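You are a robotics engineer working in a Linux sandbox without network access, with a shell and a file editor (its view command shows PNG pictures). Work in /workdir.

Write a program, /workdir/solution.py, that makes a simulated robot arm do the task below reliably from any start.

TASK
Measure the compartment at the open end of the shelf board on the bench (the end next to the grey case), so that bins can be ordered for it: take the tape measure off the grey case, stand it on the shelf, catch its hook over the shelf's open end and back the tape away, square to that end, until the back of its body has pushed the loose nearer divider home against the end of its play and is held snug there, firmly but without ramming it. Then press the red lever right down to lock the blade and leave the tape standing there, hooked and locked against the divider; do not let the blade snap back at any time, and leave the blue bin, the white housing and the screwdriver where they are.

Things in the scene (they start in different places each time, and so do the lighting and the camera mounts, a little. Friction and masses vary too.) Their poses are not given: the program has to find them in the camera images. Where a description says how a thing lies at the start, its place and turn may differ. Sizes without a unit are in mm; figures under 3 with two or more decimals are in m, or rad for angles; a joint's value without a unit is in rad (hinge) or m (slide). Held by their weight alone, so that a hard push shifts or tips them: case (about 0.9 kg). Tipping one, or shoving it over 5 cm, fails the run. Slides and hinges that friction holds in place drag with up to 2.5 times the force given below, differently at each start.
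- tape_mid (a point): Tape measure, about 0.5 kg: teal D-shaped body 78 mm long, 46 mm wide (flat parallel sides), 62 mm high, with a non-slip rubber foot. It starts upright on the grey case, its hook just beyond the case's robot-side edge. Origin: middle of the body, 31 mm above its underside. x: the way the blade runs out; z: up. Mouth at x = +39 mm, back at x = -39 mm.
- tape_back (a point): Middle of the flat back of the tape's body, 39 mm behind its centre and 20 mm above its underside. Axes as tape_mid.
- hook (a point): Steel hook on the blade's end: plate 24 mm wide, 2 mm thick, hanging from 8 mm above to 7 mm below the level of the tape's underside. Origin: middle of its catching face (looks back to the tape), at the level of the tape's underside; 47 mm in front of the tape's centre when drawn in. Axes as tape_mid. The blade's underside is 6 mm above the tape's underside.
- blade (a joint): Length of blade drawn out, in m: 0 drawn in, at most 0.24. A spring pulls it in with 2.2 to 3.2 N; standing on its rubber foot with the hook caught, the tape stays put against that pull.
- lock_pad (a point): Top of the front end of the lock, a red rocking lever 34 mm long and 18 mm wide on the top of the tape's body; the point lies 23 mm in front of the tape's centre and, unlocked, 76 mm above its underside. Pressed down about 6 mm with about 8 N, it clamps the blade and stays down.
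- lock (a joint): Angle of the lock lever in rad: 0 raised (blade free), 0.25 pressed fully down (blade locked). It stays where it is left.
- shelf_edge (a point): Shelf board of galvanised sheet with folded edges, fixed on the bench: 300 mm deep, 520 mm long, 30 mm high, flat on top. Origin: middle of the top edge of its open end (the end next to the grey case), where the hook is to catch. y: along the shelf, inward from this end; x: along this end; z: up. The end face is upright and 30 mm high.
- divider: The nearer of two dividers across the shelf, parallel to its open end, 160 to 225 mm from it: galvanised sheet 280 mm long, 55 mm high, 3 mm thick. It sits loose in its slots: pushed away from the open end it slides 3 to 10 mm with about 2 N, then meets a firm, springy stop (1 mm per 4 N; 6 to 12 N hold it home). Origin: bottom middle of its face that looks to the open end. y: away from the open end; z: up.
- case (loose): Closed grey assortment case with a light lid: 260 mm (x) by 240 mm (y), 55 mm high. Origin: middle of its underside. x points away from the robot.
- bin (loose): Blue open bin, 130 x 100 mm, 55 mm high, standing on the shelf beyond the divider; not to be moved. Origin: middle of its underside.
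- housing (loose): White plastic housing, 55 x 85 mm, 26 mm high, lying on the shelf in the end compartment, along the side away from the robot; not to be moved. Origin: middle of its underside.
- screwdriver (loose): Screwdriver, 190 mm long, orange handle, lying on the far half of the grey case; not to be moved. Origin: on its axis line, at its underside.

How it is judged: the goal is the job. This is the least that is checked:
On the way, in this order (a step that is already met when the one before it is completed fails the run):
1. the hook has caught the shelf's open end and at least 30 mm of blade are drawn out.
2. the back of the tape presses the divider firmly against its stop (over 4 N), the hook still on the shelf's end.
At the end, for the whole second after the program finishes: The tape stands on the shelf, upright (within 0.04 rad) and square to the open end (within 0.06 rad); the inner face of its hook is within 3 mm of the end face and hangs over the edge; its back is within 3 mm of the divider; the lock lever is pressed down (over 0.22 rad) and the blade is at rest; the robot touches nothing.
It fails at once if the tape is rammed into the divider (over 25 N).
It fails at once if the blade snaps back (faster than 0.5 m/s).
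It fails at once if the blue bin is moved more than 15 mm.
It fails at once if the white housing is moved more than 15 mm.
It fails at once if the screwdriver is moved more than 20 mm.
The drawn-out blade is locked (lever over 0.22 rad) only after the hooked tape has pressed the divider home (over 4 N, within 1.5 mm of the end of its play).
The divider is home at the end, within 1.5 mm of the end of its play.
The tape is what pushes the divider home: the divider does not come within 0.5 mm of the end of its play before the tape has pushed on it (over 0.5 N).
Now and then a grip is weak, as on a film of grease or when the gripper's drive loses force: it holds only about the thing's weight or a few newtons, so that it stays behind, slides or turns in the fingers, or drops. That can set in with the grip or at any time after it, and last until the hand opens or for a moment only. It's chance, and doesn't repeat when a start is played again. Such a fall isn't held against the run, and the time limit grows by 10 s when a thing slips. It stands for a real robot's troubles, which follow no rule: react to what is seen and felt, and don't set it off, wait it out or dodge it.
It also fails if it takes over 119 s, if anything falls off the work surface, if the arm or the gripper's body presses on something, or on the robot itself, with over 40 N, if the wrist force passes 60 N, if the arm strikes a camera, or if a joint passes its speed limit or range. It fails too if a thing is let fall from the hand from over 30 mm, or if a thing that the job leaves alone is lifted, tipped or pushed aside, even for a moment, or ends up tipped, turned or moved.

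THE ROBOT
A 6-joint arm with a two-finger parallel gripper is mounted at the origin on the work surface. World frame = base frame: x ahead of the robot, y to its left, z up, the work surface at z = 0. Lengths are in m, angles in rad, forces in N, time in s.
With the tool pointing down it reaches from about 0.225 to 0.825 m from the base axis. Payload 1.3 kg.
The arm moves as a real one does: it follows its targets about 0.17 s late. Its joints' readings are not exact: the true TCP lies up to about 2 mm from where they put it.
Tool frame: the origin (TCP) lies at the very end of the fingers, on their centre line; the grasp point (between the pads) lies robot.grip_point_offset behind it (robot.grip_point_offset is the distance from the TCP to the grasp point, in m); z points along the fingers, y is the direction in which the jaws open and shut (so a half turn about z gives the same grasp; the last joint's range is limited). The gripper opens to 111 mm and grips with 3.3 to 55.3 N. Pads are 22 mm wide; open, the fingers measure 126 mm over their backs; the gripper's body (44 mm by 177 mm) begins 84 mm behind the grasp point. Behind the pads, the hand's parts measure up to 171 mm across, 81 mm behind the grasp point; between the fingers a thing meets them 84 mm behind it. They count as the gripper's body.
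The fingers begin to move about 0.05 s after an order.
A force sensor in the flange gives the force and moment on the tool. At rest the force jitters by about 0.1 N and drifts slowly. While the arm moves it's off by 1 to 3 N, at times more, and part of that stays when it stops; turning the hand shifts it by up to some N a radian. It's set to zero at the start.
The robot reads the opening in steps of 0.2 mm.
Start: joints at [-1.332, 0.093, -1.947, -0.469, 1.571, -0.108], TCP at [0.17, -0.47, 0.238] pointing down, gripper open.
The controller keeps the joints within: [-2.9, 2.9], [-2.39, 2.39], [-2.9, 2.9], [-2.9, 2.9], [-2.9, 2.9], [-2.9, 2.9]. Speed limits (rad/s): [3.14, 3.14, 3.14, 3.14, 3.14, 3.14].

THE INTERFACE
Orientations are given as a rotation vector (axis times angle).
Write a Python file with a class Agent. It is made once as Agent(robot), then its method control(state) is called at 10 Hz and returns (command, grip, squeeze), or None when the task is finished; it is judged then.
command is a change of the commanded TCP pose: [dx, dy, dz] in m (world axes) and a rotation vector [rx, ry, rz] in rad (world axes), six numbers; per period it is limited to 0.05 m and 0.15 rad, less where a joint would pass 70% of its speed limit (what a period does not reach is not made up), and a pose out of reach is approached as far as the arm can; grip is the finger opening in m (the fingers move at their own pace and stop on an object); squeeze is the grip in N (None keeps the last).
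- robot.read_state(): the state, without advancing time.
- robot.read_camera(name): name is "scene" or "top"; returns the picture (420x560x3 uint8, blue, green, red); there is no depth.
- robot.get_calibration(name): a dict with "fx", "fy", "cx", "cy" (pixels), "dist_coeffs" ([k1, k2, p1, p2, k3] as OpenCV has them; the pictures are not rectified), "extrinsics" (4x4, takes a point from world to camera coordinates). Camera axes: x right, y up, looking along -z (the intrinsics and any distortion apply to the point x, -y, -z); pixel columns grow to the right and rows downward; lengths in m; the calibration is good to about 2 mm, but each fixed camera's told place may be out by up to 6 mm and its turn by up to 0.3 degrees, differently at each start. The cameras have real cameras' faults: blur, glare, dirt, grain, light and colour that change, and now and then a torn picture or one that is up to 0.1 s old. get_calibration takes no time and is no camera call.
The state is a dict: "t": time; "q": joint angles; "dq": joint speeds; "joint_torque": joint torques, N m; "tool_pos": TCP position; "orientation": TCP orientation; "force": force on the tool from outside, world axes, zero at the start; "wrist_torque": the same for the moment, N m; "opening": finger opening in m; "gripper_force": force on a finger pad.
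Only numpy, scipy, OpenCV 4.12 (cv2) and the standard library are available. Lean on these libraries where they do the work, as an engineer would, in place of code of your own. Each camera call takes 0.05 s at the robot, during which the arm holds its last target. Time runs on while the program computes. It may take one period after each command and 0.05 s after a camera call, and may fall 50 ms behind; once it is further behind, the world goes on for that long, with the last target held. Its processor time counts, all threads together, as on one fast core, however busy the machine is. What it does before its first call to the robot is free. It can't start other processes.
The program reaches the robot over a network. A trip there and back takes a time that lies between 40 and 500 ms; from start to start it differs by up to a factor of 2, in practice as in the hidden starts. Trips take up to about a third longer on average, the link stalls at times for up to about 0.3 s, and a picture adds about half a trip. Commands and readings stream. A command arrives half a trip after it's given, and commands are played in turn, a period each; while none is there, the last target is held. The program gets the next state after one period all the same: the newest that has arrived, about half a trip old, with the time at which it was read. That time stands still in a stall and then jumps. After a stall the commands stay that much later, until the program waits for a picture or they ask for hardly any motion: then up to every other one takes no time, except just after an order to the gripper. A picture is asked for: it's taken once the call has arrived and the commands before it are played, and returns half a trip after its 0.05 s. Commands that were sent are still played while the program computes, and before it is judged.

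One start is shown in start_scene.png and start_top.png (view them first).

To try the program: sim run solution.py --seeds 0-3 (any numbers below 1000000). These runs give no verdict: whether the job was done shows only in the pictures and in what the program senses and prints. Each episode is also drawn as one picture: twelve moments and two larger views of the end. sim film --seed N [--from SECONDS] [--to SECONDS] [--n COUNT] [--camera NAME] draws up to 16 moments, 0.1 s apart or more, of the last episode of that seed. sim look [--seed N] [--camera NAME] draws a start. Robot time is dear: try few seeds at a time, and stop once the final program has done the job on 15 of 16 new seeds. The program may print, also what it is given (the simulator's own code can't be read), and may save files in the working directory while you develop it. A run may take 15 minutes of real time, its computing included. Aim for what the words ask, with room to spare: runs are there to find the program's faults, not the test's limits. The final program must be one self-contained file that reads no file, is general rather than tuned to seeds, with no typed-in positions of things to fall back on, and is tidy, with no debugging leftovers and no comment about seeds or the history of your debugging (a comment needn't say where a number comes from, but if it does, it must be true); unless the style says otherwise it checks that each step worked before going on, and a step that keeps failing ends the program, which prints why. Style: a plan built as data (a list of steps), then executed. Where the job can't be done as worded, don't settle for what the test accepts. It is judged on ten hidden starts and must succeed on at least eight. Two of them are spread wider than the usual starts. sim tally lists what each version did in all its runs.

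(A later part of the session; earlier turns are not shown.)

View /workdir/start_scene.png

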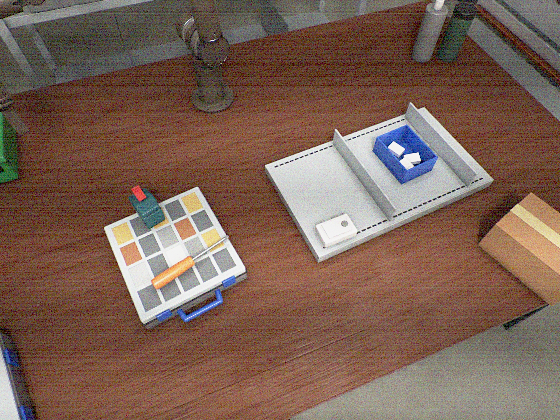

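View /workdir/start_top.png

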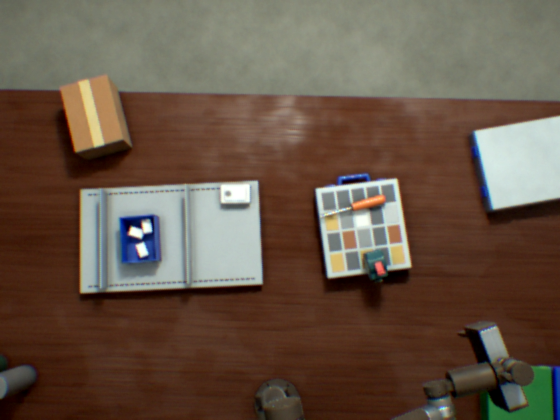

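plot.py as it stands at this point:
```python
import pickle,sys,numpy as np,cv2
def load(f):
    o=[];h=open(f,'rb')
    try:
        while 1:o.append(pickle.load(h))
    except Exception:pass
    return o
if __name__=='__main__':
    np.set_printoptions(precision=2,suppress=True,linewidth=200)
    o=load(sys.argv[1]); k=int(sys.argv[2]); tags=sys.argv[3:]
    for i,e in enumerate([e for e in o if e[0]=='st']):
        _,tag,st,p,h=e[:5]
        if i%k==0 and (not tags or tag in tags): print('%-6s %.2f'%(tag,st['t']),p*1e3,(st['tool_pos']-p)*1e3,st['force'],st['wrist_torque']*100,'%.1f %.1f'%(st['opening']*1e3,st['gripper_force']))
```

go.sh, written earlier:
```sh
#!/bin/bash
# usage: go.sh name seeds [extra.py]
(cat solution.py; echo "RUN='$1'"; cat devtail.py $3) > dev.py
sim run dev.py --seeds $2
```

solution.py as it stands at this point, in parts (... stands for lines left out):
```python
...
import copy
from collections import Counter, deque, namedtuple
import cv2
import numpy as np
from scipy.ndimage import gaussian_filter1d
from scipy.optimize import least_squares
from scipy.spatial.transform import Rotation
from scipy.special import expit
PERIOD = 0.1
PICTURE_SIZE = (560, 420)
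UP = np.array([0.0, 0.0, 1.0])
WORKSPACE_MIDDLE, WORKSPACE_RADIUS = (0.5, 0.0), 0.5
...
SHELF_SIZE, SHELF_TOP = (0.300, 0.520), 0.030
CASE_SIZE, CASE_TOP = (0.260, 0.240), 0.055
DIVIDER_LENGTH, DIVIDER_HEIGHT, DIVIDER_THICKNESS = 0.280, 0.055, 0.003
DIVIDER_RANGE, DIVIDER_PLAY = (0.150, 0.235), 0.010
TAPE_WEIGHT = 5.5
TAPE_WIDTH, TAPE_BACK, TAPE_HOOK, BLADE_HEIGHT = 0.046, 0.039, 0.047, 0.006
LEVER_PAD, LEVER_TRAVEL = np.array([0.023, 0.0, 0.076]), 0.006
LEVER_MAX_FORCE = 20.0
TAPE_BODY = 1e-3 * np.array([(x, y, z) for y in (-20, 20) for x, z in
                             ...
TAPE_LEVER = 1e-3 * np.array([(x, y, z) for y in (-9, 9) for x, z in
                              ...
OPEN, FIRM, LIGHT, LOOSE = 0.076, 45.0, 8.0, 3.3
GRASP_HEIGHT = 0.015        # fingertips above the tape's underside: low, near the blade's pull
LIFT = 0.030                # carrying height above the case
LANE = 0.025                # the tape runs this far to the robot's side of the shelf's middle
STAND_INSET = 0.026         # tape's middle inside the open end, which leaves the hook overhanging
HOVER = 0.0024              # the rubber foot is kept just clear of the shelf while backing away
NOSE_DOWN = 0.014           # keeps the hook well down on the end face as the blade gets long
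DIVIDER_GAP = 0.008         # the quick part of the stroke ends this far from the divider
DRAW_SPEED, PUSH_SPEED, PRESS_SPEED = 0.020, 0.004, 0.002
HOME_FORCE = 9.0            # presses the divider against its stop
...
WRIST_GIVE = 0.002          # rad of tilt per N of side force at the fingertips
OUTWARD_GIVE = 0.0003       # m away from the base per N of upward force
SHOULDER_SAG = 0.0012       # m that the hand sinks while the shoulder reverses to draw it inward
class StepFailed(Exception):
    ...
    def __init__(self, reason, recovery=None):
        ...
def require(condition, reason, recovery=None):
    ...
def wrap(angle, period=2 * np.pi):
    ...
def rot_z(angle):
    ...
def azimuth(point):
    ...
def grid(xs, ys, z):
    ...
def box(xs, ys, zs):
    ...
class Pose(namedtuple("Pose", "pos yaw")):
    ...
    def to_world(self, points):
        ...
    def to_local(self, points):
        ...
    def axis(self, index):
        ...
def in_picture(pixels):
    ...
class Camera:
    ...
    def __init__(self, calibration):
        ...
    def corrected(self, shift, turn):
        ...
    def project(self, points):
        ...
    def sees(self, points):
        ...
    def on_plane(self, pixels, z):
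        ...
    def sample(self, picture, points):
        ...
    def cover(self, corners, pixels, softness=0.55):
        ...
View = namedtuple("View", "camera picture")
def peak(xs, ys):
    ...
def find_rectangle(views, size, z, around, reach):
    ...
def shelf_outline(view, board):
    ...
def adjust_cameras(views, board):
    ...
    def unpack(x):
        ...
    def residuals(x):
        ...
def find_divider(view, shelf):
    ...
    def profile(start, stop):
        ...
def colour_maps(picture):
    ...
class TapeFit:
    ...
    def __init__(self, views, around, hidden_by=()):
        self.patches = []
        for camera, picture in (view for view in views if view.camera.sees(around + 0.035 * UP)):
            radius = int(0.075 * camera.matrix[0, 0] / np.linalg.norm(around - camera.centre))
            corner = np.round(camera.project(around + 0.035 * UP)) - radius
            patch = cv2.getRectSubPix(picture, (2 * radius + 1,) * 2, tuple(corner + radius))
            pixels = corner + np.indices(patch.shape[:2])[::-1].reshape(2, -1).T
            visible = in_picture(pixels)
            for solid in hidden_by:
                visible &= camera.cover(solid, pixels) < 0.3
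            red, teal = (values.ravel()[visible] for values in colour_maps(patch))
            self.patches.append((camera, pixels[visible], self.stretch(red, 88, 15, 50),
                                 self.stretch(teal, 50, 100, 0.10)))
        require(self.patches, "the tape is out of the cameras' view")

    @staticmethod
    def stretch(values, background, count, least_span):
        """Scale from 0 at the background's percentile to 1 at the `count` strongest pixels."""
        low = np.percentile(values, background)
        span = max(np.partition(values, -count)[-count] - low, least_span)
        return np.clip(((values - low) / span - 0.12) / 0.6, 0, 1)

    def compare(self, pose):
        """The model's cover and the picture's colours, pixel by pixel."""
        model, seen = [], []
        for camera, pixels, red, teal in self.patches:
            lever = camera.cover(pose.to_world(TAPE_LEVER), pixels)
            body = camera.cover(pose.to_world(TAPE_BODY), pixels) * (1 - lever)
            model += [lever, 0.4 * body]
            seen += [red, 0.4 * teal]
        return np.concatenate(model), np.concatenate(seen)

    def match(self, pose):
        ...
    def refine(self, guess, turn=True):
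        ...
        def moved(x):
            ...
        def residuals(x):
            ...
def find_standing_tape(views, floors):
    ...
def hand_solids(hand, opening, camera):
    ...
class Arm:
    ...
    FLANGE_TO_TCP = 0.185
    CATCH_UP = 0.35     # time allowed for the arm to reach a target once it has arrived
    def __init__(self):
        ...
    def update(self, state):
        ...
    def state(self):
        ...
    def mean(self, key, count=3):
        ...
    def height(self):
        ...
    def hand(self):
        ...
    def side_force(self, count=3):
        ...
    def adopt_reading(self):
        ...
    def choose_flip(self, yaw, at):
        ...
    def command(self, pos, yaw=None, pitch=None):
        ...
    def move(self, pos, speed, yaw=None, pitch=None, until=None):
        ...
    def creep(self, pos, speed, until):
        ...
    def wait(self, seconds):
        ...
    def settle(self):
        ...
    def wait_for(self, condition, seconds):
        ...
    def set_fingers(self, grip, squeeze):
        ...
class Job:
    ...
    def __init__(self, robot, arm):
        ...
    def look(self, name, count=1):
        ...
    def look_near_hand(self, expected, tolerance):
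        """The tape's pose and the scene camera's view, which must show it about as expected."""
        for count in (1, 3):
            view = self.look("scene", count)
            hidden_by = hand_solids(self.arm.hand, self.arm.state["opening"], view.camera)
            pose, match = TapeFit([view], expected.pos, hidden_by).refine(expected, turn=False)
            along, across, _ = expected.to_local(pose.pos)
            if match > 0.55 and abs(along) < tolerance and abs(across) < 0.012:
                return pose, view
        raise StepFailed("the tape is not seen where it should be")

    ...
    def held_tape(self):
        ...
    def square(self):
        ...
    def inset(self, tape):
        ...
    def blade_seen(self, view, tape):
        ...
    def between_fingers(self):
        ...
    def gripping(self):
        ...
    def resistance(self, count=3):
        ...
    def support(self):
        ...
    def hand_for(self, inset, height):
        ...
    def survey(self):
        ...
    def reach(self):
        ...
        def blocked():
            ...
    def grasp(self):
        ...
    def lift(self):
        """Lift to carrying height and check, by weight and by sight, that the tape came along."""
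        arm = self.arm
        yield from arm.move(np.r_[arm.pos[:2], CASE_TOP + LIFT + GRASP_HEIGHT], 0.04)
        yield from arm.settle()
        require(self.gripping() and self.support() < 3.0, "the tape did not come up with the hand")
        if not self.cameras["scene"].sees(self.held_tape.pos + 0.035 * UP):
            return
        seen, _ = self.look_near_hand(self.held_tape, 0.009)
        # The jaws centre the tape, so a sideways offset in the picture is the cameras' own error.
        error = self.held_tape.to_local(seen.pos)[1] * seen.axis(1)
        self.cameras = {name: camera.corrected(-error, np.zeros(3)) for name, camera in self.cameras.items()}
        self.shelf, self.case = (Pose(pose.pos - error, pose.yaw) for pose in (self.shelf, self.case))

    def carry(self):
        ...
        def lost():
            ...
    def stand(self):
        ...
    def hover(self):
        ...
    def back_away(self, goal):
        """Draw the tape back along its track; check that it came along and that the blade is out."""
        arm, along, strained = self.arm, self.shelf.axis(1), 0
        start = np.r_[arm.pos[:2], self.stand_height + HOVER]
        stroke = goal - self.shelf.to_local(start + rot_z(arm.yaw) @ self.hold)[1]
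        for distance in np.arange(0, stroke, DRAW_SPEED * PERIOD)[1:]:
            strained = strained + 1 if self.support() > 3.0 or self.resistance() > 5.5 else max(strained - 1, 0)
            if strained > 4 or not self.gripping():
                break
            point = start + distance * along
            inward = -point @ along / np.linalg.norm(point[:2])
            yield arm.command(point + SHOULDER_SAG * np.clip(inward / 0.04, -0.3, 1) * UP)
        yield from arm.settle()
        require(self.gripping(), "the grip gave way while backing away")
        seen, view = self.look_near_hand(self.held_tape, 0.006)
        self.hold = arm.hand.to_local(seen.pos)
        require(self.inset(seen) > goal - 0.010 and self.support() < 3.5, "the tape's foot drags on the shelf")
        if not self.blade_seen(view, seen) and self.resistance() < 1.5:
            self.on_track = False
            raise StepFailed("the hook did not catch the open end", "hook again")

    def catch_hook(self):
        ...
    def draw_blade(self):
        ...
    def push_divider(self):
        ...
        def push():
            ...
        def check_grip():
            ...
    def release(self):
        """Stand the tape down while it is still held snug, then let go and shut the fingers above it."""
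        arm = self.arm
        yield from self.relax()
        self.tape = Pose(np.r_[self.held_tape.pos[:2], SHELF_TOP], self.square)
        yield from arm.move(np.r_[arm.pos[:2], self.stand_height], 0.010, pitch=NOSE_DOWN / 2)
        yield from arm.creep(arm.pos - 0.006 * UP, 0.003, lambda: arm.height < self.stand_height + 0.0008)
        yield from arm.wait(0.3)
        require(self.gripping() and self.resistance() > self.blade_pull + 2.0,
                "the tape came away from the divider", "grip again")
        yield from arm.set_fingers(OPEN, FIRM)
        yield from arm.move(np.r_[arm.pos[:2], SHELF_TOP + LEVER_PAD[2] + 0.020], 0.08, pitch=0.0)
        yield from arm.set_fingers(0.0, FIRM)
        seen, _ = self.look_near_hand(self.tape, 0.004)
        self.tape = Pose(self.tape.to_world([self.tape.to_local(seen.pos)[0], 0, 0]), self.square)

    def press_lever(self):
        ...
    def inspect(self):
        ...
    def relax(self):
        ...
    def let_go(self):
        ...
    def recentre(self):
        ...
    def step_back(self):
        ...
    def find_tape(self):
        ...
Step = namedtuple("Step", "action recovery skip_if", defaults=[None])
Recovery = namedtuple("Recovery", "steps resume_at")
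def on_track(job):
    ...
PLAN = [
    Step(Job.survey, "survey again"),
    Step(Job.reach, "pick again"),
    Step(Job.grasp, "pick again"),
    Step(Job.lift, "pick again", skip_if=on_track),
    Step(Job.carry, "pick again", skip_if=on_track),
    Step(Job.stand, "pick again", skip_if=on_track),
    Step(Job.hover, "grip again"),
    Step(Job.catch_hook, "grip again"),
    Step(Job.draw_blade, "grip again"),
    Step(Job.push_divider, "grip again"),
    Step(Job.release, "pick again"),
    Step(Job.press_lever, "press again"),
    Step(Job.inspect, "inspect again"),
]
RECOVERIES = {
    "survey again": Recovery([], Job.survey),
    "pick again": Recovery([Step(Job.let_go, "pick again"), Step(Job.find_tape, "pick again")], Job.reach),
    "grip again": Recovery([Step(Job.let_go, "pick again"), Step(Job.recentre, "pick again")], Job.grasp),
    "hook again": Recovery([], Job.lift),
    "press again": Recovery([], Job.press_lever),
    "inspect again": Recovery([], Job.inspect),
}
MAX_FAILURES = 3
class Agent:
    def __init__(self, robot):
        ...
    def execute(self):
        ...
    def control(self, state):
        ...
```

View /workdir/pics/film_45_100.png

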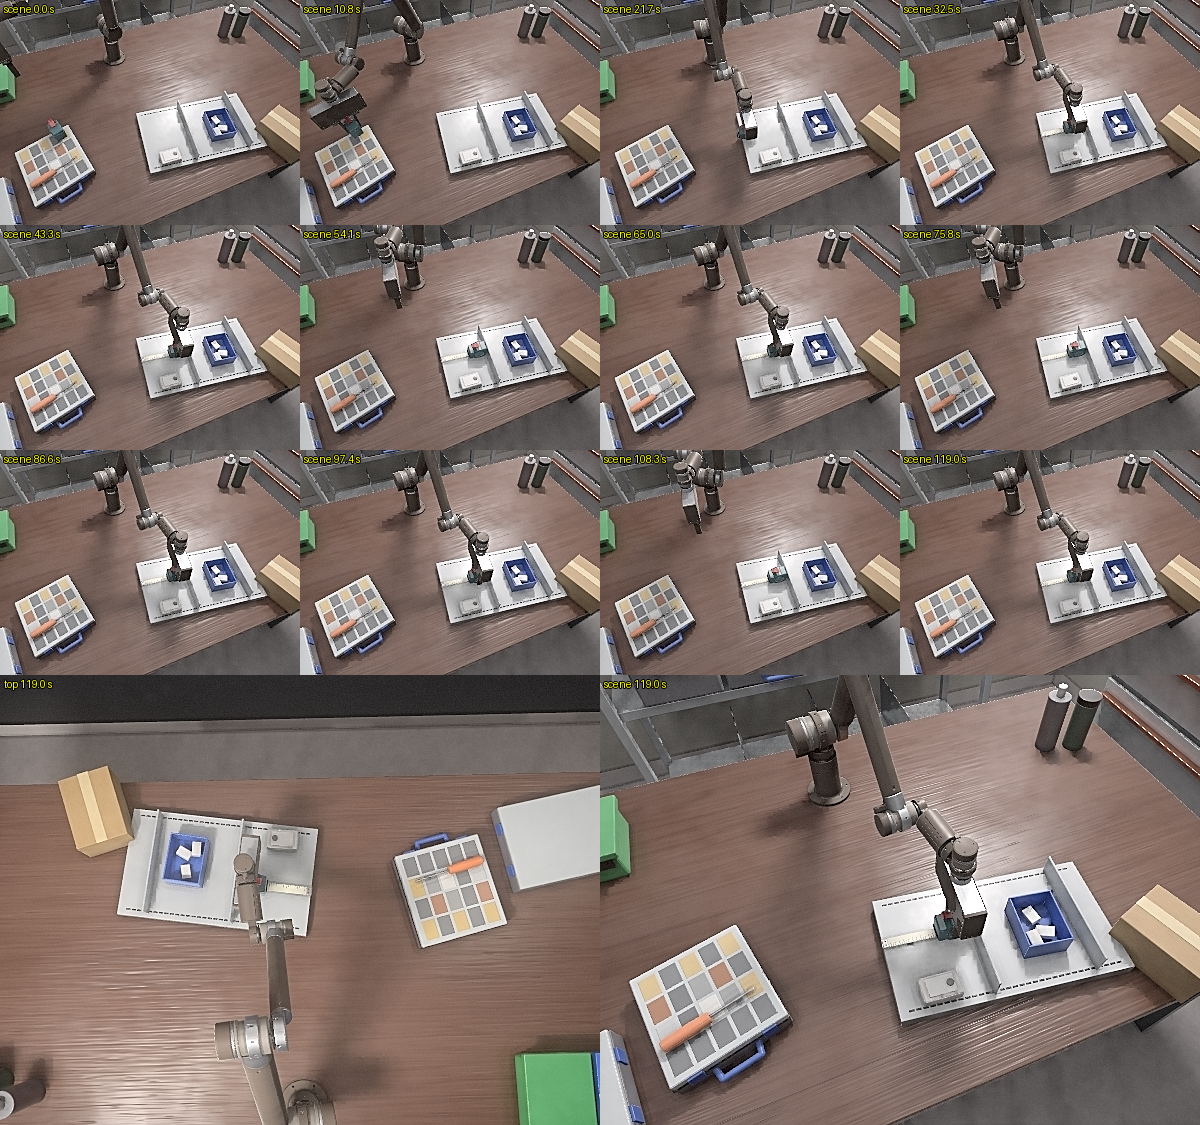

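```bash
cd /workdir && cat > x3.py <<'E'
_lnh = Job.look_near_hand
def lnh(job, expected, tolerance):
    views = {n: job.look(n) for n in ('scene', 'top')}
    job.robot.a.dump(('near', job.robot.a.tag(), {n: (vars(v.camera), v.picture.astype(np.uint8)) for n, v in views.items()}, tuple(expected), tuple(job.arm.hand), job.arm.state['opening'], tolerance))
    for n, v in views.items():
        pose, match = TapeFit([v], expected.pos, hand_solids(job.arm.hand, job.arm.state['opening'], v.camera)).refine(expected, False)
        print(job.robot.a.tag(), n, expected.to_local(pose.pos) * 1e3, round(match, 2))
    return _lnh(job, expected, tolerance)
Job.look_near_hand = lnh
_c = Agent.control
Agent.control = lambda s, st: None if (s.last == 'recentre' and s.tag() != 'recentre') or st['t'] > 80 else _c(s, st)
E
./go.sh j 100 x3.py; cat pv.py t6.py
```

```text
seed 100: ran (64.88 s, 0.25 s of it while the program computed)
  peaks (forces smoothed over 0.04 s; joint_speed as a share of its limit): {'wrist_N': 11.5, 'joint_speed': 0.48}
  printed:
    log/j_3252.pkl
    lift scene [5.12  1.599 0.   ] 0.78
    lift top [-4.982  3.041  0.   ] 0.53
    stand scene [-6.366 -0.49   0.   ] 0.74
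    stand top [-7.136 -2.103  0.   ] 0.76
    catch_hook scene [ 0.749 -1.17   0.   ] 0.78
    catch_hook top [0.788 0.494 0.   ] 0.65
    draw_blade scene [0.611 0.793 0.   ] 0.75
    draw_blade top [0.883 1.725 0.   ] 0.68
    The tape presses the divider home with 8.8 N.
    release scene [ 3.567 -0.652  0.   ] 0.88
    release top [3.111 0.995 0.   ] 0.9
    The lever went down 7.5 mm to its stop.
    By the cameras, the compartment is 203 mm long and the tape's back is 2.0 mm from the divider.
    Done: the tape stands hooked and locked against the divider.
    end t=61.8
seed 100 drawn, picture: /workdir/pics/film_46_100.png
1 run
import sys,cv2,numpy as np
from plot import load
from solution import *
def held(f):
    o=load(f); info=[e for e in o if e[0]=='info'][0][1]
    cams={}
    for n,v in info['cams'].items(): c=Camera.__new__(Camera); c.__dict__=v; cams[n]=c
    return cams,info,[e for e in o if e[0]=='pic']
if __name__=='__main__':
  ims=[]
  for f in sys.argv[1:]:
    cams,info,pics=held(f); last=None
    for _,tag,n,im,st,yaw in pics:
        if n!='scene' or tag=='survey' or tag==last: continue
        last=tag; c=cams[n]; p=st['tool_pos']
        if tag in('inspect','find_tape'): p=lastp if tag=='inspect' else find_lever([View(c,im.astype('f4')),View(cams['top'],[e for e in pics if e[2]=='top' and e[4]['t']>st['t']][0][3].astype('f4'))])[1]
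        lastp=p=np.r_[p[:2],min(p[2],.06) if tag!='lift' else p[2]]
        u,v=c.project(p+[0,-.05,0]).astype(int); z=cv2.resize(cv2.getRectSubPix(im,(125,90),(float(u),float(v))),None,fx=4,fy=4,interpolation=cv2.INTER_CUBIC)
        cv2.putText(z,'%s %.0f'%(tag,st['t']),(5,20),0,.7,(0,255,255),2); ims.append(z)
  while len(ims)%4: ims.append(ims[0]*0)
  cv2.imwrite('v.png',np.vstack([np.hstack(ims[i:i+4]) for i in range(0,len(ims),4)]))
from pv import *
ims=[]
for f in sys.argv[1:]:
  cams,info,pics=held(f); c=cams['scene']; last=None
  for _,tag,n,im,st,yaw in pics:
    if tag in('lift','stand','catch_hook','draw_blade') and tag!=last and len(ims)<15:
        H=Pose(st['tool_pos'],yaw); E=Pose(st['tool_pos']-[0,0,.013 if tag!='lift' else .015],yaw)
        F=TapeFit([View(c,im.astype('f4'))],E.pos,hand_solids(H,st['opening'],c)); P,m=F.refine(E,False); print(tag,E.to_local(P.pos)*1e3,round(m,2))
        _,px,red,teal=F.patches[0]; px=px.astype(int); u,v=c.project(E.pos+.035*UP).astype(int)
        a=np.zeros_like(im); a[px[:,1],px[:,0]]=np.c_[teal*200+40,teal*200+40,red*200+40]
        k=5; z=np.hstack([cv2.resize(x[v-32:v+32,u-32:u+32],None,fx=k,fy=k,interpolation=0) for x in(im,a)])
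        for o in (0,64*k):
          for pts in(TAPE_BODY,TAPE_LEVER): cv2.polylines(z,[cv2.convexHull(((c.project(P.to_world(pts))-[u-32,v-32]+.5)*k+[o,0]).astype(np.int32))],True,(0,255,255))
        ims.append(z)
    last=tag
while len(ims)%3: ims.append(ims[0]*0)
cv2.imwrite('v.png',np.vstack([np.hstack(ims[i:i+3]) for i in range(0,len(ims),3)]))
```

```bash
cd /workdir && cat > t9.py <<'E'
import sys,cv2,numpy as np
from plot import load
from solution import *
ims=[]
for f in sys.argv[1:]:
  for e in load(f):
    if e[0]!='near': continue
    _,tag,V,E,H,op,tol=e; E=Pose(*E); H=Pose(*H)
    for n,(cv,im) in V.items():
        c=Camera.__new__(Camera); c.__dict__=cv
        S=hand_solids(H,op,c)
        F=TapeFit([View(c,im.astype('f4'))],E.pos,S); P,m=F.refine(E,False); print(tag,n,E.to_local(P.pos)*1e3,round(m,2))
        _,px,red,teal=F.patches[0]; px=px.astype(int); u,v=c.project(E.pos+.035*UP).astype(int)
        a=np.zeros_like(im); a[px[:,1],px[:,0]]=np.c_[teal*200+40,teal*200+40,red*200+40]
        k=5; z=np.hstack([cv2.resize(x[v-32:v+32,u-32:u+32],None,fx=k,fy=k,interpolation=0) for x in(im,a)])
        for o in (0,64*k):
          for pts,col in[(P.to_world(TAPE_BODY),(0,255,255)),(P.to_world(TAPE_LEVER),(0,255,255))]+[(s,(255,0,255)) for s in S if o==0]:
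            t=z[:,o:o+64*k].copy(); cv2.polylines(t,[cv2.convexHull(((c.project(pts)-[u-32,v-32]+.5)*k).astype(np.int32))],True,col); z[:,o:o+64*k]=t
        cv2.putText(z,tag+' '+n,(5,20),0,.7,(0,255,0),2); ims.append(z)
cv2.imwrite('v.png',np.vstack([np.hstack(ims[i:i+2]) for i in range(0,len(ims),2)]))
E
python3 t9.py log/j_3252.pkl
```

View /workdir/v.png

```text
lift scene [5.12043001 1.59915287 0.        ] 0.78
lift top [-4.98229865  3.04052511  0.        ] 0.53
stand scene [-6.36621586 -0.49046047  0.        ] 0.74
stand top [-7.13646235 -2.10273662  0.        ] 0.76
catch_hook scene [ 0.74882977 -1.17047582  0.        ] 0.78
catch_hook top [0.78755566 0.49391043 0.        ] 0.65
draw_blade scene [0.61051846 0.7932246  0.        ] 0.75
draw_blade top [0.88293543 1.72540823 0.        ] 0.68
release scene [ 3.56709055 -0.65158225  0.        ] 0.88
release top [3.11129218 0.99513992 0.        ] 0.9
```

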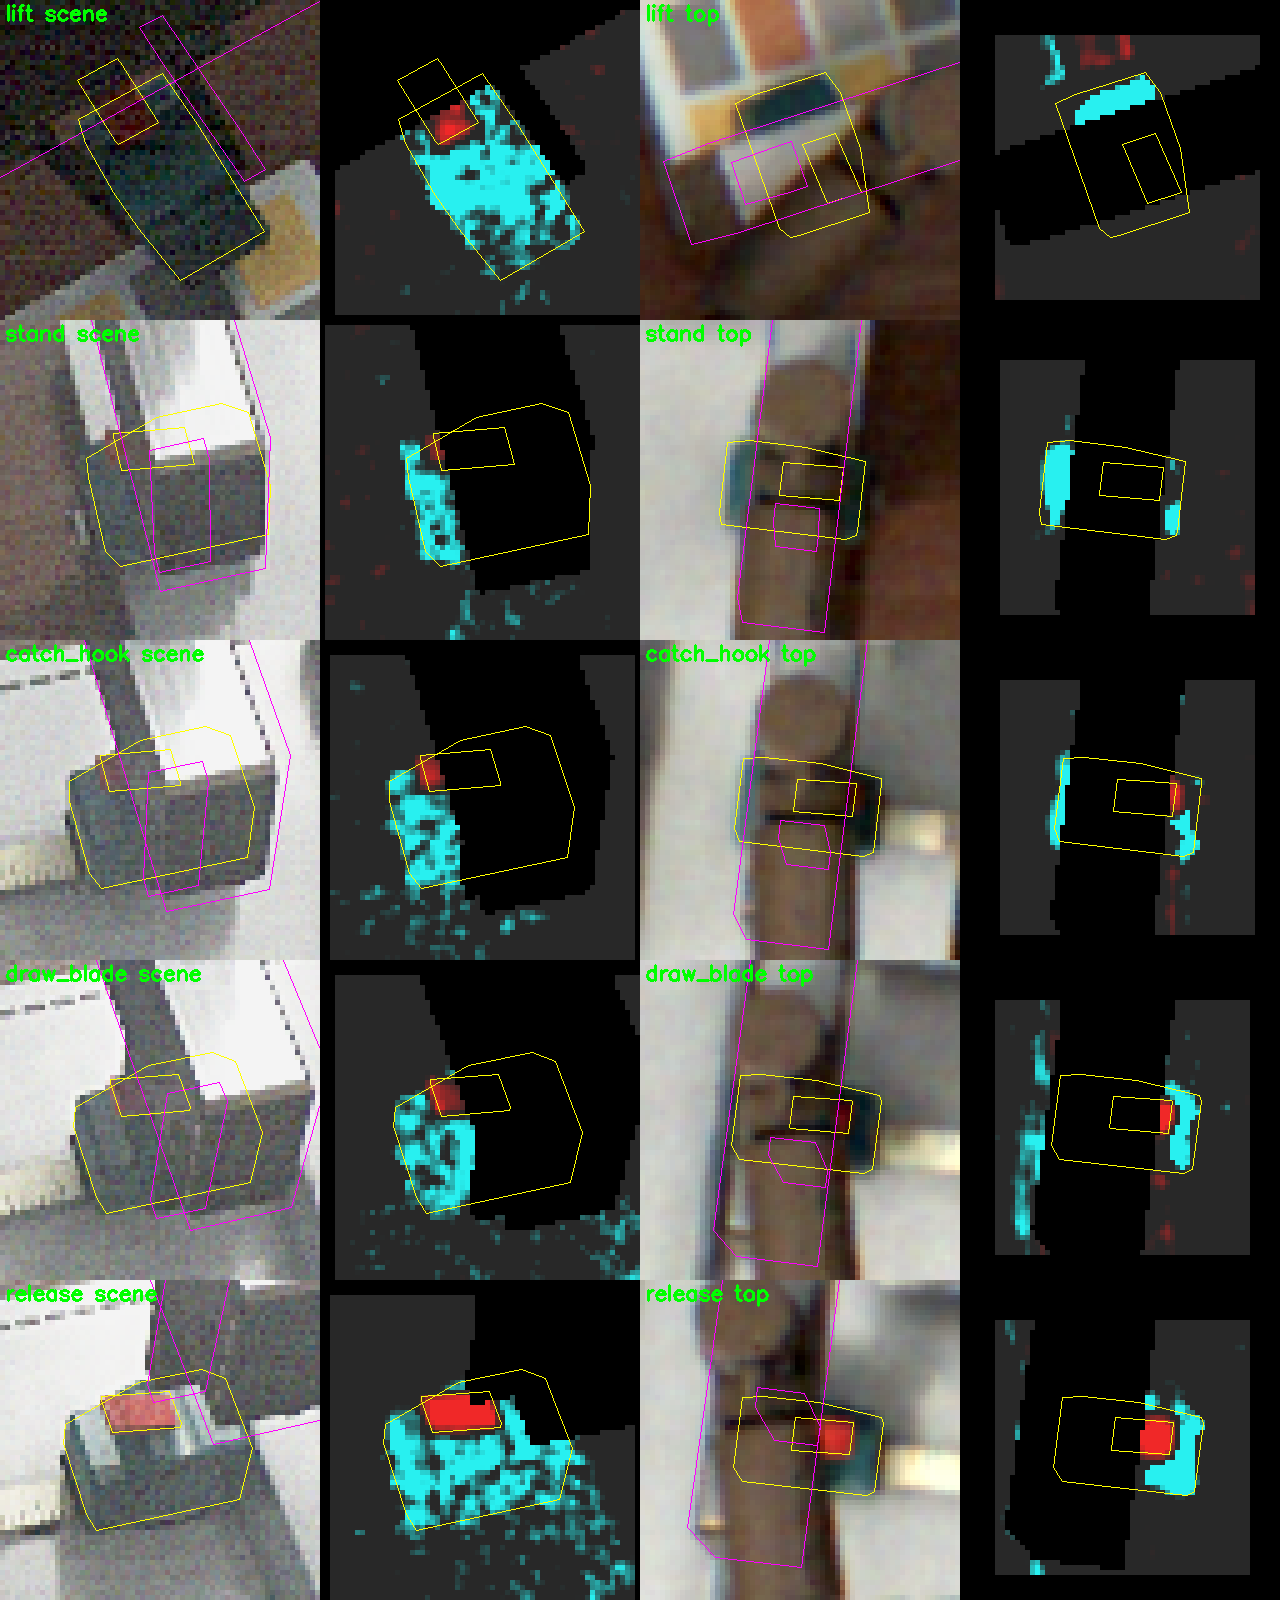

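```bash
cd /workdir && python3 - <<'E'
s=open('solution.py').read()
def rep(a,b,n=1):
    global s
    assert s.count(a)==n,(a,s.count(a))
    s=s.replace(a,b)
rep("""        require(self.patches, "the tape is out of the cameras' view")
""","")
rep("""        model, seen = [], []
""","""        require(self.patches, "the tape is out of the cameras' view")
        model, seen = [], []
""")
rep("""    def compare(self, pose):
""","""    def share_in_view(self, pose):
        \"\"\"How much of the body's outline the best of the views shows (0 to 1).\"\"\"
        body, shares = pose.to_world(TAPE_BODY), [0.0]
        for camera, pixels, _, _ in self.patches:
            area = cv2.contourArea(cv2.convexHull(camera.project(body).astype(np.float32)))
            shares.append(camera.cover(body, pixels).sum() / area)
        return max(shares)

    def compare(self, pose):
""")
rep('''        """The tape's pose and the scene camera's view, which must show it about as expected."""
''','''        """The tape's pose and the scene camera's view, which must show it about as expected.

        Where the hand hides most of the tape, the expected pose stands and the forces alone decide.
        """
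''')
rep("""            pose, match = TapeFit([view], expected.pos, hidden_by).refine(expected, turn=False)
""","""            fit = TapeFit([view], expected.pos, hidden_by)
            if fit.share_in_view(expected) < 0.4:
                return expected, view
            pose, match = fit.refine(expected, turn=False)
""")
rep("""        if not self.cameras["scene"].sees(self.held_tape.pos + 0.035 * UP):
            return
        seen, _ = self.look_near_hand(self.held_tape, 0.009)""","""        seen, _ = self.look_near_hand(self.held_tape, 0.012)""")
rep("self.look_near_hand(self.held_tape, 0.006)","self.look_near_hand(self.held_tape, 0.008)")
rep("self.look_near_hand(self.tape, 0.004)","self.look_near_hand(self.tape, 0.008)")
open('solution.py','w').write(s)
E
cat > t10.py <<'E'
from pv import *
import glob
for f in sorted(glob.glob('log/[d-j]_*.pkl')):
  cams,info,pics=held(f); c=cams['scene']; last=None; out=[]
  for _,tag,n,im,st,yaw in pics:
    if n=='scene' and tag in('lift','stand','catch_hook','draw_blade','release','recentre') and tag!=last:
        H=Pose(st['tool_pos'],yaw); E=Pose(st['tool_pos']-[0,0,.013 if tag!='lift' else .015],yaw)
        if tag=='release': E.pos[2]=.03
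        F=TapeFit([View(c,cv2.undistort(im.astype('f4'),c.matrix,c.distortion))],E.pos,hand_solids(H,st['opening'],c)); P,m=F.refine(E,False)
        out.append('%s %.2f %+.1f m%.2f'%(tag[:5],F.share_in_view(E),E.to_local(P.pos)[0]*1e3,m))
    last=tag
  print(f[4:10],' | '.join(out))
E
python3 t10.py
```

```text
d_9621 lift 0.80 +5.0 m0.78 | stand 0.25 -5.4 m0.90 | catch 0.26 -3.5 m0.89 | draw_ 0.34 -3.6 m0.88 | relea 0.68 -2.7 m0.80
e_5621 lift 0.79 +0.9 m0.95 | catch 0.26 -5.8 m0.86 | catch 0.26 +3.8 m0.92 | catch 0.26 +5.6 m0.96
e_9463 lift 0.72 +1.1 m0.93 | catch 0.44 -8.8 m0.95 | catch 0.45 -6.3 m0.96 | catch 0.47 +4.6 m0.97 | draw_ 0.51 +4.5 m0.96 | relea 0.94 +4.3 m0.95
f_1191 lift 0.89 +1.3 m0.91 | stand 0.24 -4.8 m0.92 | catch 0.32 -4.4 m0.92 | draw_ 0.36 -4.7 m0.94 | relea 0.76 -2.7 m0.95
f_4702 lift 0.97 +0.7 m0.87 | stand 0.30 -3.1 m0.87 | catch 0.36 -2.3 m0.89 | draw_ 0.38 -2.1 m0.87 | recen 0.44 +0.6 m0.86 | catch 0.40 +1.3 m0.91 | draw_ 0.40 +0.3 m0.91 | relea 0.93 +4.3 m0.92
f_5621 lift 0.79 +1.0 m0.95 | stand 0.27 -6.2 m0.88 | catch 0.24 -4.2 m0.90 | draw_ 0.30 -4.0 m0.92 | relea 0.73 -3.2 m0.97
f_6272 lift 0.92 +1.2 m0.88 | stand 0.30 -1.2 m0.85 | catch 0.36 -0.1 m0.91 | draw_ 0.40 -0.3 m0.90 | relea 0.85 -0.0 m0.94
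g_1191 lift 0.88 +0.9 m0.90 | stand 0.24 -6.8 m0.93 | catch 0.31 -5.5 m0.93 | draw_ 0.34 +14.6 m0.96 | recen 0.35 +12.9 m0.96 | catch 0.32 +0.1 m0.94 | draw_ 0.36 -0.7 m0.95 | relea 0.76 -0.6 m0.96
g_5621 lift 0.79 +1.5 m0.94 | stand 0.27 -5.7 m0.87 | catch 0.24 +0.6 m0.93 | recen 0.24 +2.1 m0.95 | catch 0.23 -2.5 m0.93 | draw_ 0.31 -2.5 m0.93 | recen 0.35 +14.6 m0.96 | catch 0.32 -1.6 m0.94 | draw_ 0.31 -1.4 m0.94 | relea 0.71 +0.9 m0.97
g_6272 lift 0.92 +0.6 m0.89 | lift 0.71 +2.7 m0.89 | stand 0.30 -0.1 m0.89 | catch 0.36 +1.2 m0.89 | draw_ 0.40 +1.2 m0.91 | relea 0.85 +1.4 m0.94
h_3324 lift 0.92 +1.3 m0.98 | stand 0.31 -5.7 m0.92 | catch 0.36 -3.2 m0.95 | draw_ 0.41 -2.7 m0.94 | relea 0.96 +0.2 m0.97
h_5792 lift 0.96 -25.4 m0.95 | lift 0.95 +1.0 m0.95 | stand 0.25 -7.6 m0.86 | catch 0.32 -6.1 m0.81 | draw_ 0.38 -6.1 m0.88 | relea 0.85 -5.0 m0.96
i_1191 lift 0.89 +0.7 m0.90 | stand 0.24 -5.4 m0.92 | recen 0.24 -5.7 m0.91 | catch 0.32 +1.2 m0.94 | draw_ 0.35 +19.2 m0.96 | recen 0.36 +18.0 m0.96 | catch 0.33 +3.4 m0.95 | draw_ 0.35 +23.0 m0.96 | recen 0.36 +22.5 m0.96 | catch 0.32 +0.1 m0.93 | draw_ 0.36 -0.2 m0.94 | relea 0.77 -0.7 m0.96
j_3252 lift 0.98 +7.1 m0.79 | stand 0.27 -3.2 m0.67 | catch 0.33 -0.1 m0.74 | draw_ 0.38 +0.4 m0.71 | relea 0.84 +2.9 m0.88
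```

```bash
cd /workdir && cat > t11.py <<'E'
from pv import *
import solution as S, glob
def maps(sig):
    def colour_maps(picture):
        b,g,r=cv2.split(cv2.GaussianBlur(picture,(0,0),0.9))
        red=np.maximum(r-g-np.maximum(g-b,0),0)
        b,g,r=cv2.split(cv2.GaussianBlur(picture,(0,0),sig))
        return red,np.maximum(np.minimum(g,b)-r-0.5*np.abs(g-b),0)/(np.maximum(g,b)+20)
    return colour_maps
for f in ['log/j_3252.pkl','log/d_9621.pkl','log/h_5792.pkl','log/i_1191.pkl','log/f_4702.pkl']:
  cams,info,pics=held(f); c=cams['scene']; last=None; print(f)
  for _,tag,n,im,st,yaw in pics:
    if n=='scene' and tag in('lift','stand','catch_hook','draw_blade','release','recentre') and (tag!=last or 'j_' in f):
        H=Pose(st['tool_pos'],yaw); E=Pose(st['tool_pos']-[0,0,.013 if tag!='lift' else .015],yaw)
        if tag=='release': E.pos[2]=.03
        out=[]
        for sig in (0.9,1.3,1.7,2.2):
            S.colour_maps=maps(sig)
            F=TapeFit([View(c,cv2.undistort(im.astype('f4'),c.matrix,c.distortion))],E.pos,hand_solids(H,st['opening'],c)); P,m=F.refine(E,False)
            out.append('%+5.1f %+4.1f m%.2f (%.2f)'%(*E.to_local(P.pos)[:2]*1e3,m,F.match(E)))
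        print('  %-6s'%tag[:5],' | '.join(out))
    if n=='scene': last=tag
E
python3 t11.py
```

```text
log/j_3252.pkl
  lift    +7.1 +1.7 m0.79 (0.73) |  +7.4 +1.7 m0.82 (0.76) |  +7.4 +1.7 m0.83 (0.77) |  +7.6 +1.8 m0.83 (0.77)
  lift    +8.5 +2.2 m0.81 (0.75) |  +8.2 +2.3 m0.86 (0.79) |  +8.2 +2.4 m0.88 (0.81) |  +8.6 +2.5 m0.89 (0.81)
  stand   -3.2 +0.5 m0.67 (0.69) |  -2.9 +0.0 m0.71 (0.72) |  -3.6 +1.2 m0.72 (0.73) |  -4.6 +2.4 m0.71 (0.71)
  stand   -1.1 -0.2 m0.69 (0.70) |  -1.0 -0.1 m0.74 (0.75) |  -1.2 +0.2 m0.76 (0.77) |  -1.7 +0.5 m0.74 (0.75)
  catch   -0.1 -0.6 m0.74 (0.74) |  -0.1 -0.4 m0.77 (0.77) |  -0.3 -0.2 m0.78 (0.78) |  -0.5 +0.0 m0.77 (0.77)
  catch   -0.1 -0.4 m0.79 (0.79) |  +0.0 -0.1 m0.83 (0.83) |  -0.0 +0.0 m0.84 (0.84) |  -0.2 +0.4 m0.83 (0.83)
  draw_   +0.4 +0.2 m0.71 (0.71) |  +0.4 +0.4 m0.75 (0.75) |  +0.3 +0.5 m0.76 (0.76) |  +0.1 +0.7 m0.76 (0.76)
  draw_   -0.7 +0.2 m0.60 (0.61) |  -0.6 +0.3 m0.64 (0.65) |  -0.7 +0.7 m0.67 (0.67) |  -1.4 +1.5 m0.67 (0.68)
  relea   +2.9 -1.3 m0.88 (0.85) |  +2.9 -1.2 m0.91 (0.88) |  +3.0 -1.1 m0.92 (0.89) |  +2.9 -1.1 m0.92 (0.89)
  relea   +2.9 -1.3 m0.89 (0.85) |  +3.0 -1.1 m0.91 (0.88) |  +3.0 -1.1 m0.92 (0.89) |  +3.0 -1.0 m0.92 (0.89)
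log/d_9621.pkl
  lift    +5.0 -0.2 m0.78 (0.76) |  +5.4 -0.1 m0.82 (0.79) |  +5.7 -0.2 m0.83 (0.80) |  +5.9 -0.3 m0.83 (0.80)
  stand   -5.4 -3.1 m0.90 (0.63) |  -5.4 -2.9 m0.92 (0.66) |  -5.6 -2.7 m0.92 (0.66) |  -6.1 -2.9 m0.91 (0.63)
  catch   -3.5 -2.5 m0.89 (0.78) |  -3.4 -2.4 m0.92 (0.81) |  -3.3 -2.1 m0.93 (0.83) |  -3.3 -1.9 m0.93 (0.83)
  draw_   -3.6 -2.5 m0.88 (0.80) |  -3.5 -2.4 m0.91 (0.83) |  -3.5 -2.3 m0.93 (0.85) |  -3.5 -2.3 m0.93 (0.85)
  relea   -2.7 -1.3 m0.80 (0.78) |  -2.8 -1.1 m0.83 (0.81) |  -2.8 -1.0 m0.84 (0.82) |  -2.8 -0.9 m0.84 (0.82)
log/h_5792.pkl
  lift   -25.4 -6.4 m0.95 (0.53) | -25.4 -6.3 m0.95 (0.53) | -25.4 -6.3 m0.94 (0.52) | -25.5 -6.3 m0.92 (0.51)
  lift    +1.0 -3.8 m0.95 (0.88) |  +1.2 -3.8 m0.95 (0.88) |  +1.4 -3.7 m0.93 (0.87) |  +1.6 -3.8 m0.91 (0.85)
  stand   -7.6 -0.2 m0.86 (0.50) |  -7.2 +0.0 m0.84 (0.52) |  -6.8 -0.4 m0.82 (0.53) |  -6.8 -1.9 m0.78 (0.51)
  catch   -6.1 +0.8 m0.81 (0.67) |  -6.0 +0.9 m0.82 (0.69) |  -6.0 +0.9 m0.83 (0.69) |  -6.0 +0.9 m0.82 (0.69)
  draw_   -6.1 +0.3 m0.88 (0.76) |  -6.1 +0.4 m0.88 (0.77) |  -6.0 +0.4 m0.89 (0.78) |  -6.1 +0.5 m0.89 (0.78)
  relea   -5.0 +2.4 m0.96 (0.87) |  -5.0 +2.5 m0.96 (0.87) |  -5.1 +2.5 m0.96 (0.87) |  -5.1 +2.6 m0.96 (0.87)
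log/i_1191.pkl
  lift    +0.7 +0.0 m0.90 (0.90) |  +0.7 +0.1 m0.90 (0.90) |  +0.7 +0.1 m0.89 (0.89) |  +0.7 +0.1 m0.87 (0.87)
  stand   -5.4 -3.9 m0.92 (0.63) |  -5.4 -4.1 m0.92 (0.63) |  -5.3 -4.1 m0.90 (0.62) |  -5.3 -4.1 m0.87 (0.60)
  recen   -5.7 -3.2 m0.91 (0.64) |  -5.9 -3.5 m0.91 (0.64) |  -6.0 -3.8 m0.91 (0.63) |  -6.0 -4.0 m0.88 (0.61)
  catch   +1.2 -5.4 m0.94 (0.84) |  +1.2 -5.3 m0.94 (0.84) |  +1.3 -5.3 m0.94 (0.85) |  +1.4 -5.1 m0.94 (0.85)
  draw_  +19.2 -4.0 m0.96 (0.59) | +19.1 -3.9 m0.96 (0.59) | +19.1 -3.7 m0.96 (0.59) | +19.1 -3.7 m0.95 (0.58)
  recen  +18.0 -4.1 m0.96 (0.61) | +18.0 -4.0 m0.96 (0.61) | +18.0 -4.0 m0.96 (0.61) | +18.0 -3.9 m0.95 (0.60)
  catch   +3.4 -4.2 m0.95 (0.83) |  +3.4 -4.1 m0.95 (0.84) |  +3.4 -4.0 m0.95 (0.84) |  +3.4 -4.0 m0.95 (0.84)
  draw_  +23.0 -2.1 m0.96 (0.50) | +23.0 -1.9 m0.96 (0.50) | +23.0 -1.8 m0.95 (0.50) | +23.0 -1.7 m0.95 (0.49)
  recen  +22.5 -3.6 m0.96 (0.53) | +22.4 -3.5 m0.96 (0.53) | +22.4 -3.4 m0.95 (0.53) | +22.4 -3.3 m0.95 (0.52)
  catch   +0.1 -5.9 m0.93 (0.81) |  +0.1 -5.9 m0.94 (0.82) |  +0.1 -5.8 m0.94 (0.82) |  +0.1 -5.7 m0.93 (0.82)
  draw_   -0.2 -5.4 m0.94 (0.83) |  -0.3 -5.4 m0.94 (0.84) |  -0.3 -5.3 m0.95 (0.84) |  -0.3 -5.3 m0.94 (0.85)
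  relea   -0.7 -4.4 m0.96 (0.88) |  -0.7 -4.2 m0.96 (0.89) |  -0.7 -4.1 m0.96 (0.89) |  -0.7 -4.0 m0.96 (0.89)
log/f_4702.pkl
  lift    +0.7 +0.4 m0.87 (0.87) |  +0.8 +0.5 m0.90 (0.90) |  +1.0 +0.5 m0.90 (0.90) |  +1.2 +0.6 m0.89 (0.89)
  stand   -3.1 -3.1 m0.87 (0.79) |  -3.0 -3.0 m0.89 (0.81) |  -3.0 -2.8 m0.90 (0.83) |  -3.1 -2.7 m0.90 (0.83)
  catch   -2.3 -1.9 m0.89 (0.85) |  -2.3 -1.8 m0.90 (0.86) |  -2.3 -1.7 m0.90 (0.87) |  -2.2 -1.6 m0.92 (0.89)
  draw_   -2.1 -0.8 m0.87 (0.85) |  -2.1 -0.7 m0.90 (0.89) |  -2.1 -0.6 m0.91 (0.90) |  -2.0 -0.5 m0.91 (0.90)
  recen   +0.6 -3.7 m0.86 (0.81) |  +0.6 -3.7 m0.89 (0.85) |  +0.6 -3.6 m0.90 (0.86) |  +0.7 -3.5 m0.91 (0.87)
  catch   +1.3 -2.0 m0.91 (0.89) |  +1.1 -1.9 m0.92 (0.90) |  +1.1 -1.9 m0.93 (0.91) |  +1.1 -1.9 m0.93 (0.91)
  draw_   +0.3 -2.0 m0.91 (0.89) |  +0.3 -2.0 m0.92 (0.91) |  +0.3 -2.0 m0.93 (0.92) |  +0.3 -2.0 m0.94 (0.92)
  relea   +4.3 -1.1 m0.92 (0.87) |  +4.3 -1.0 m0.93 (0.89) |  +4.2 -0.9 m0.94 (0.90) |  +4.2 -0.7 m0.95 (0.90)
```

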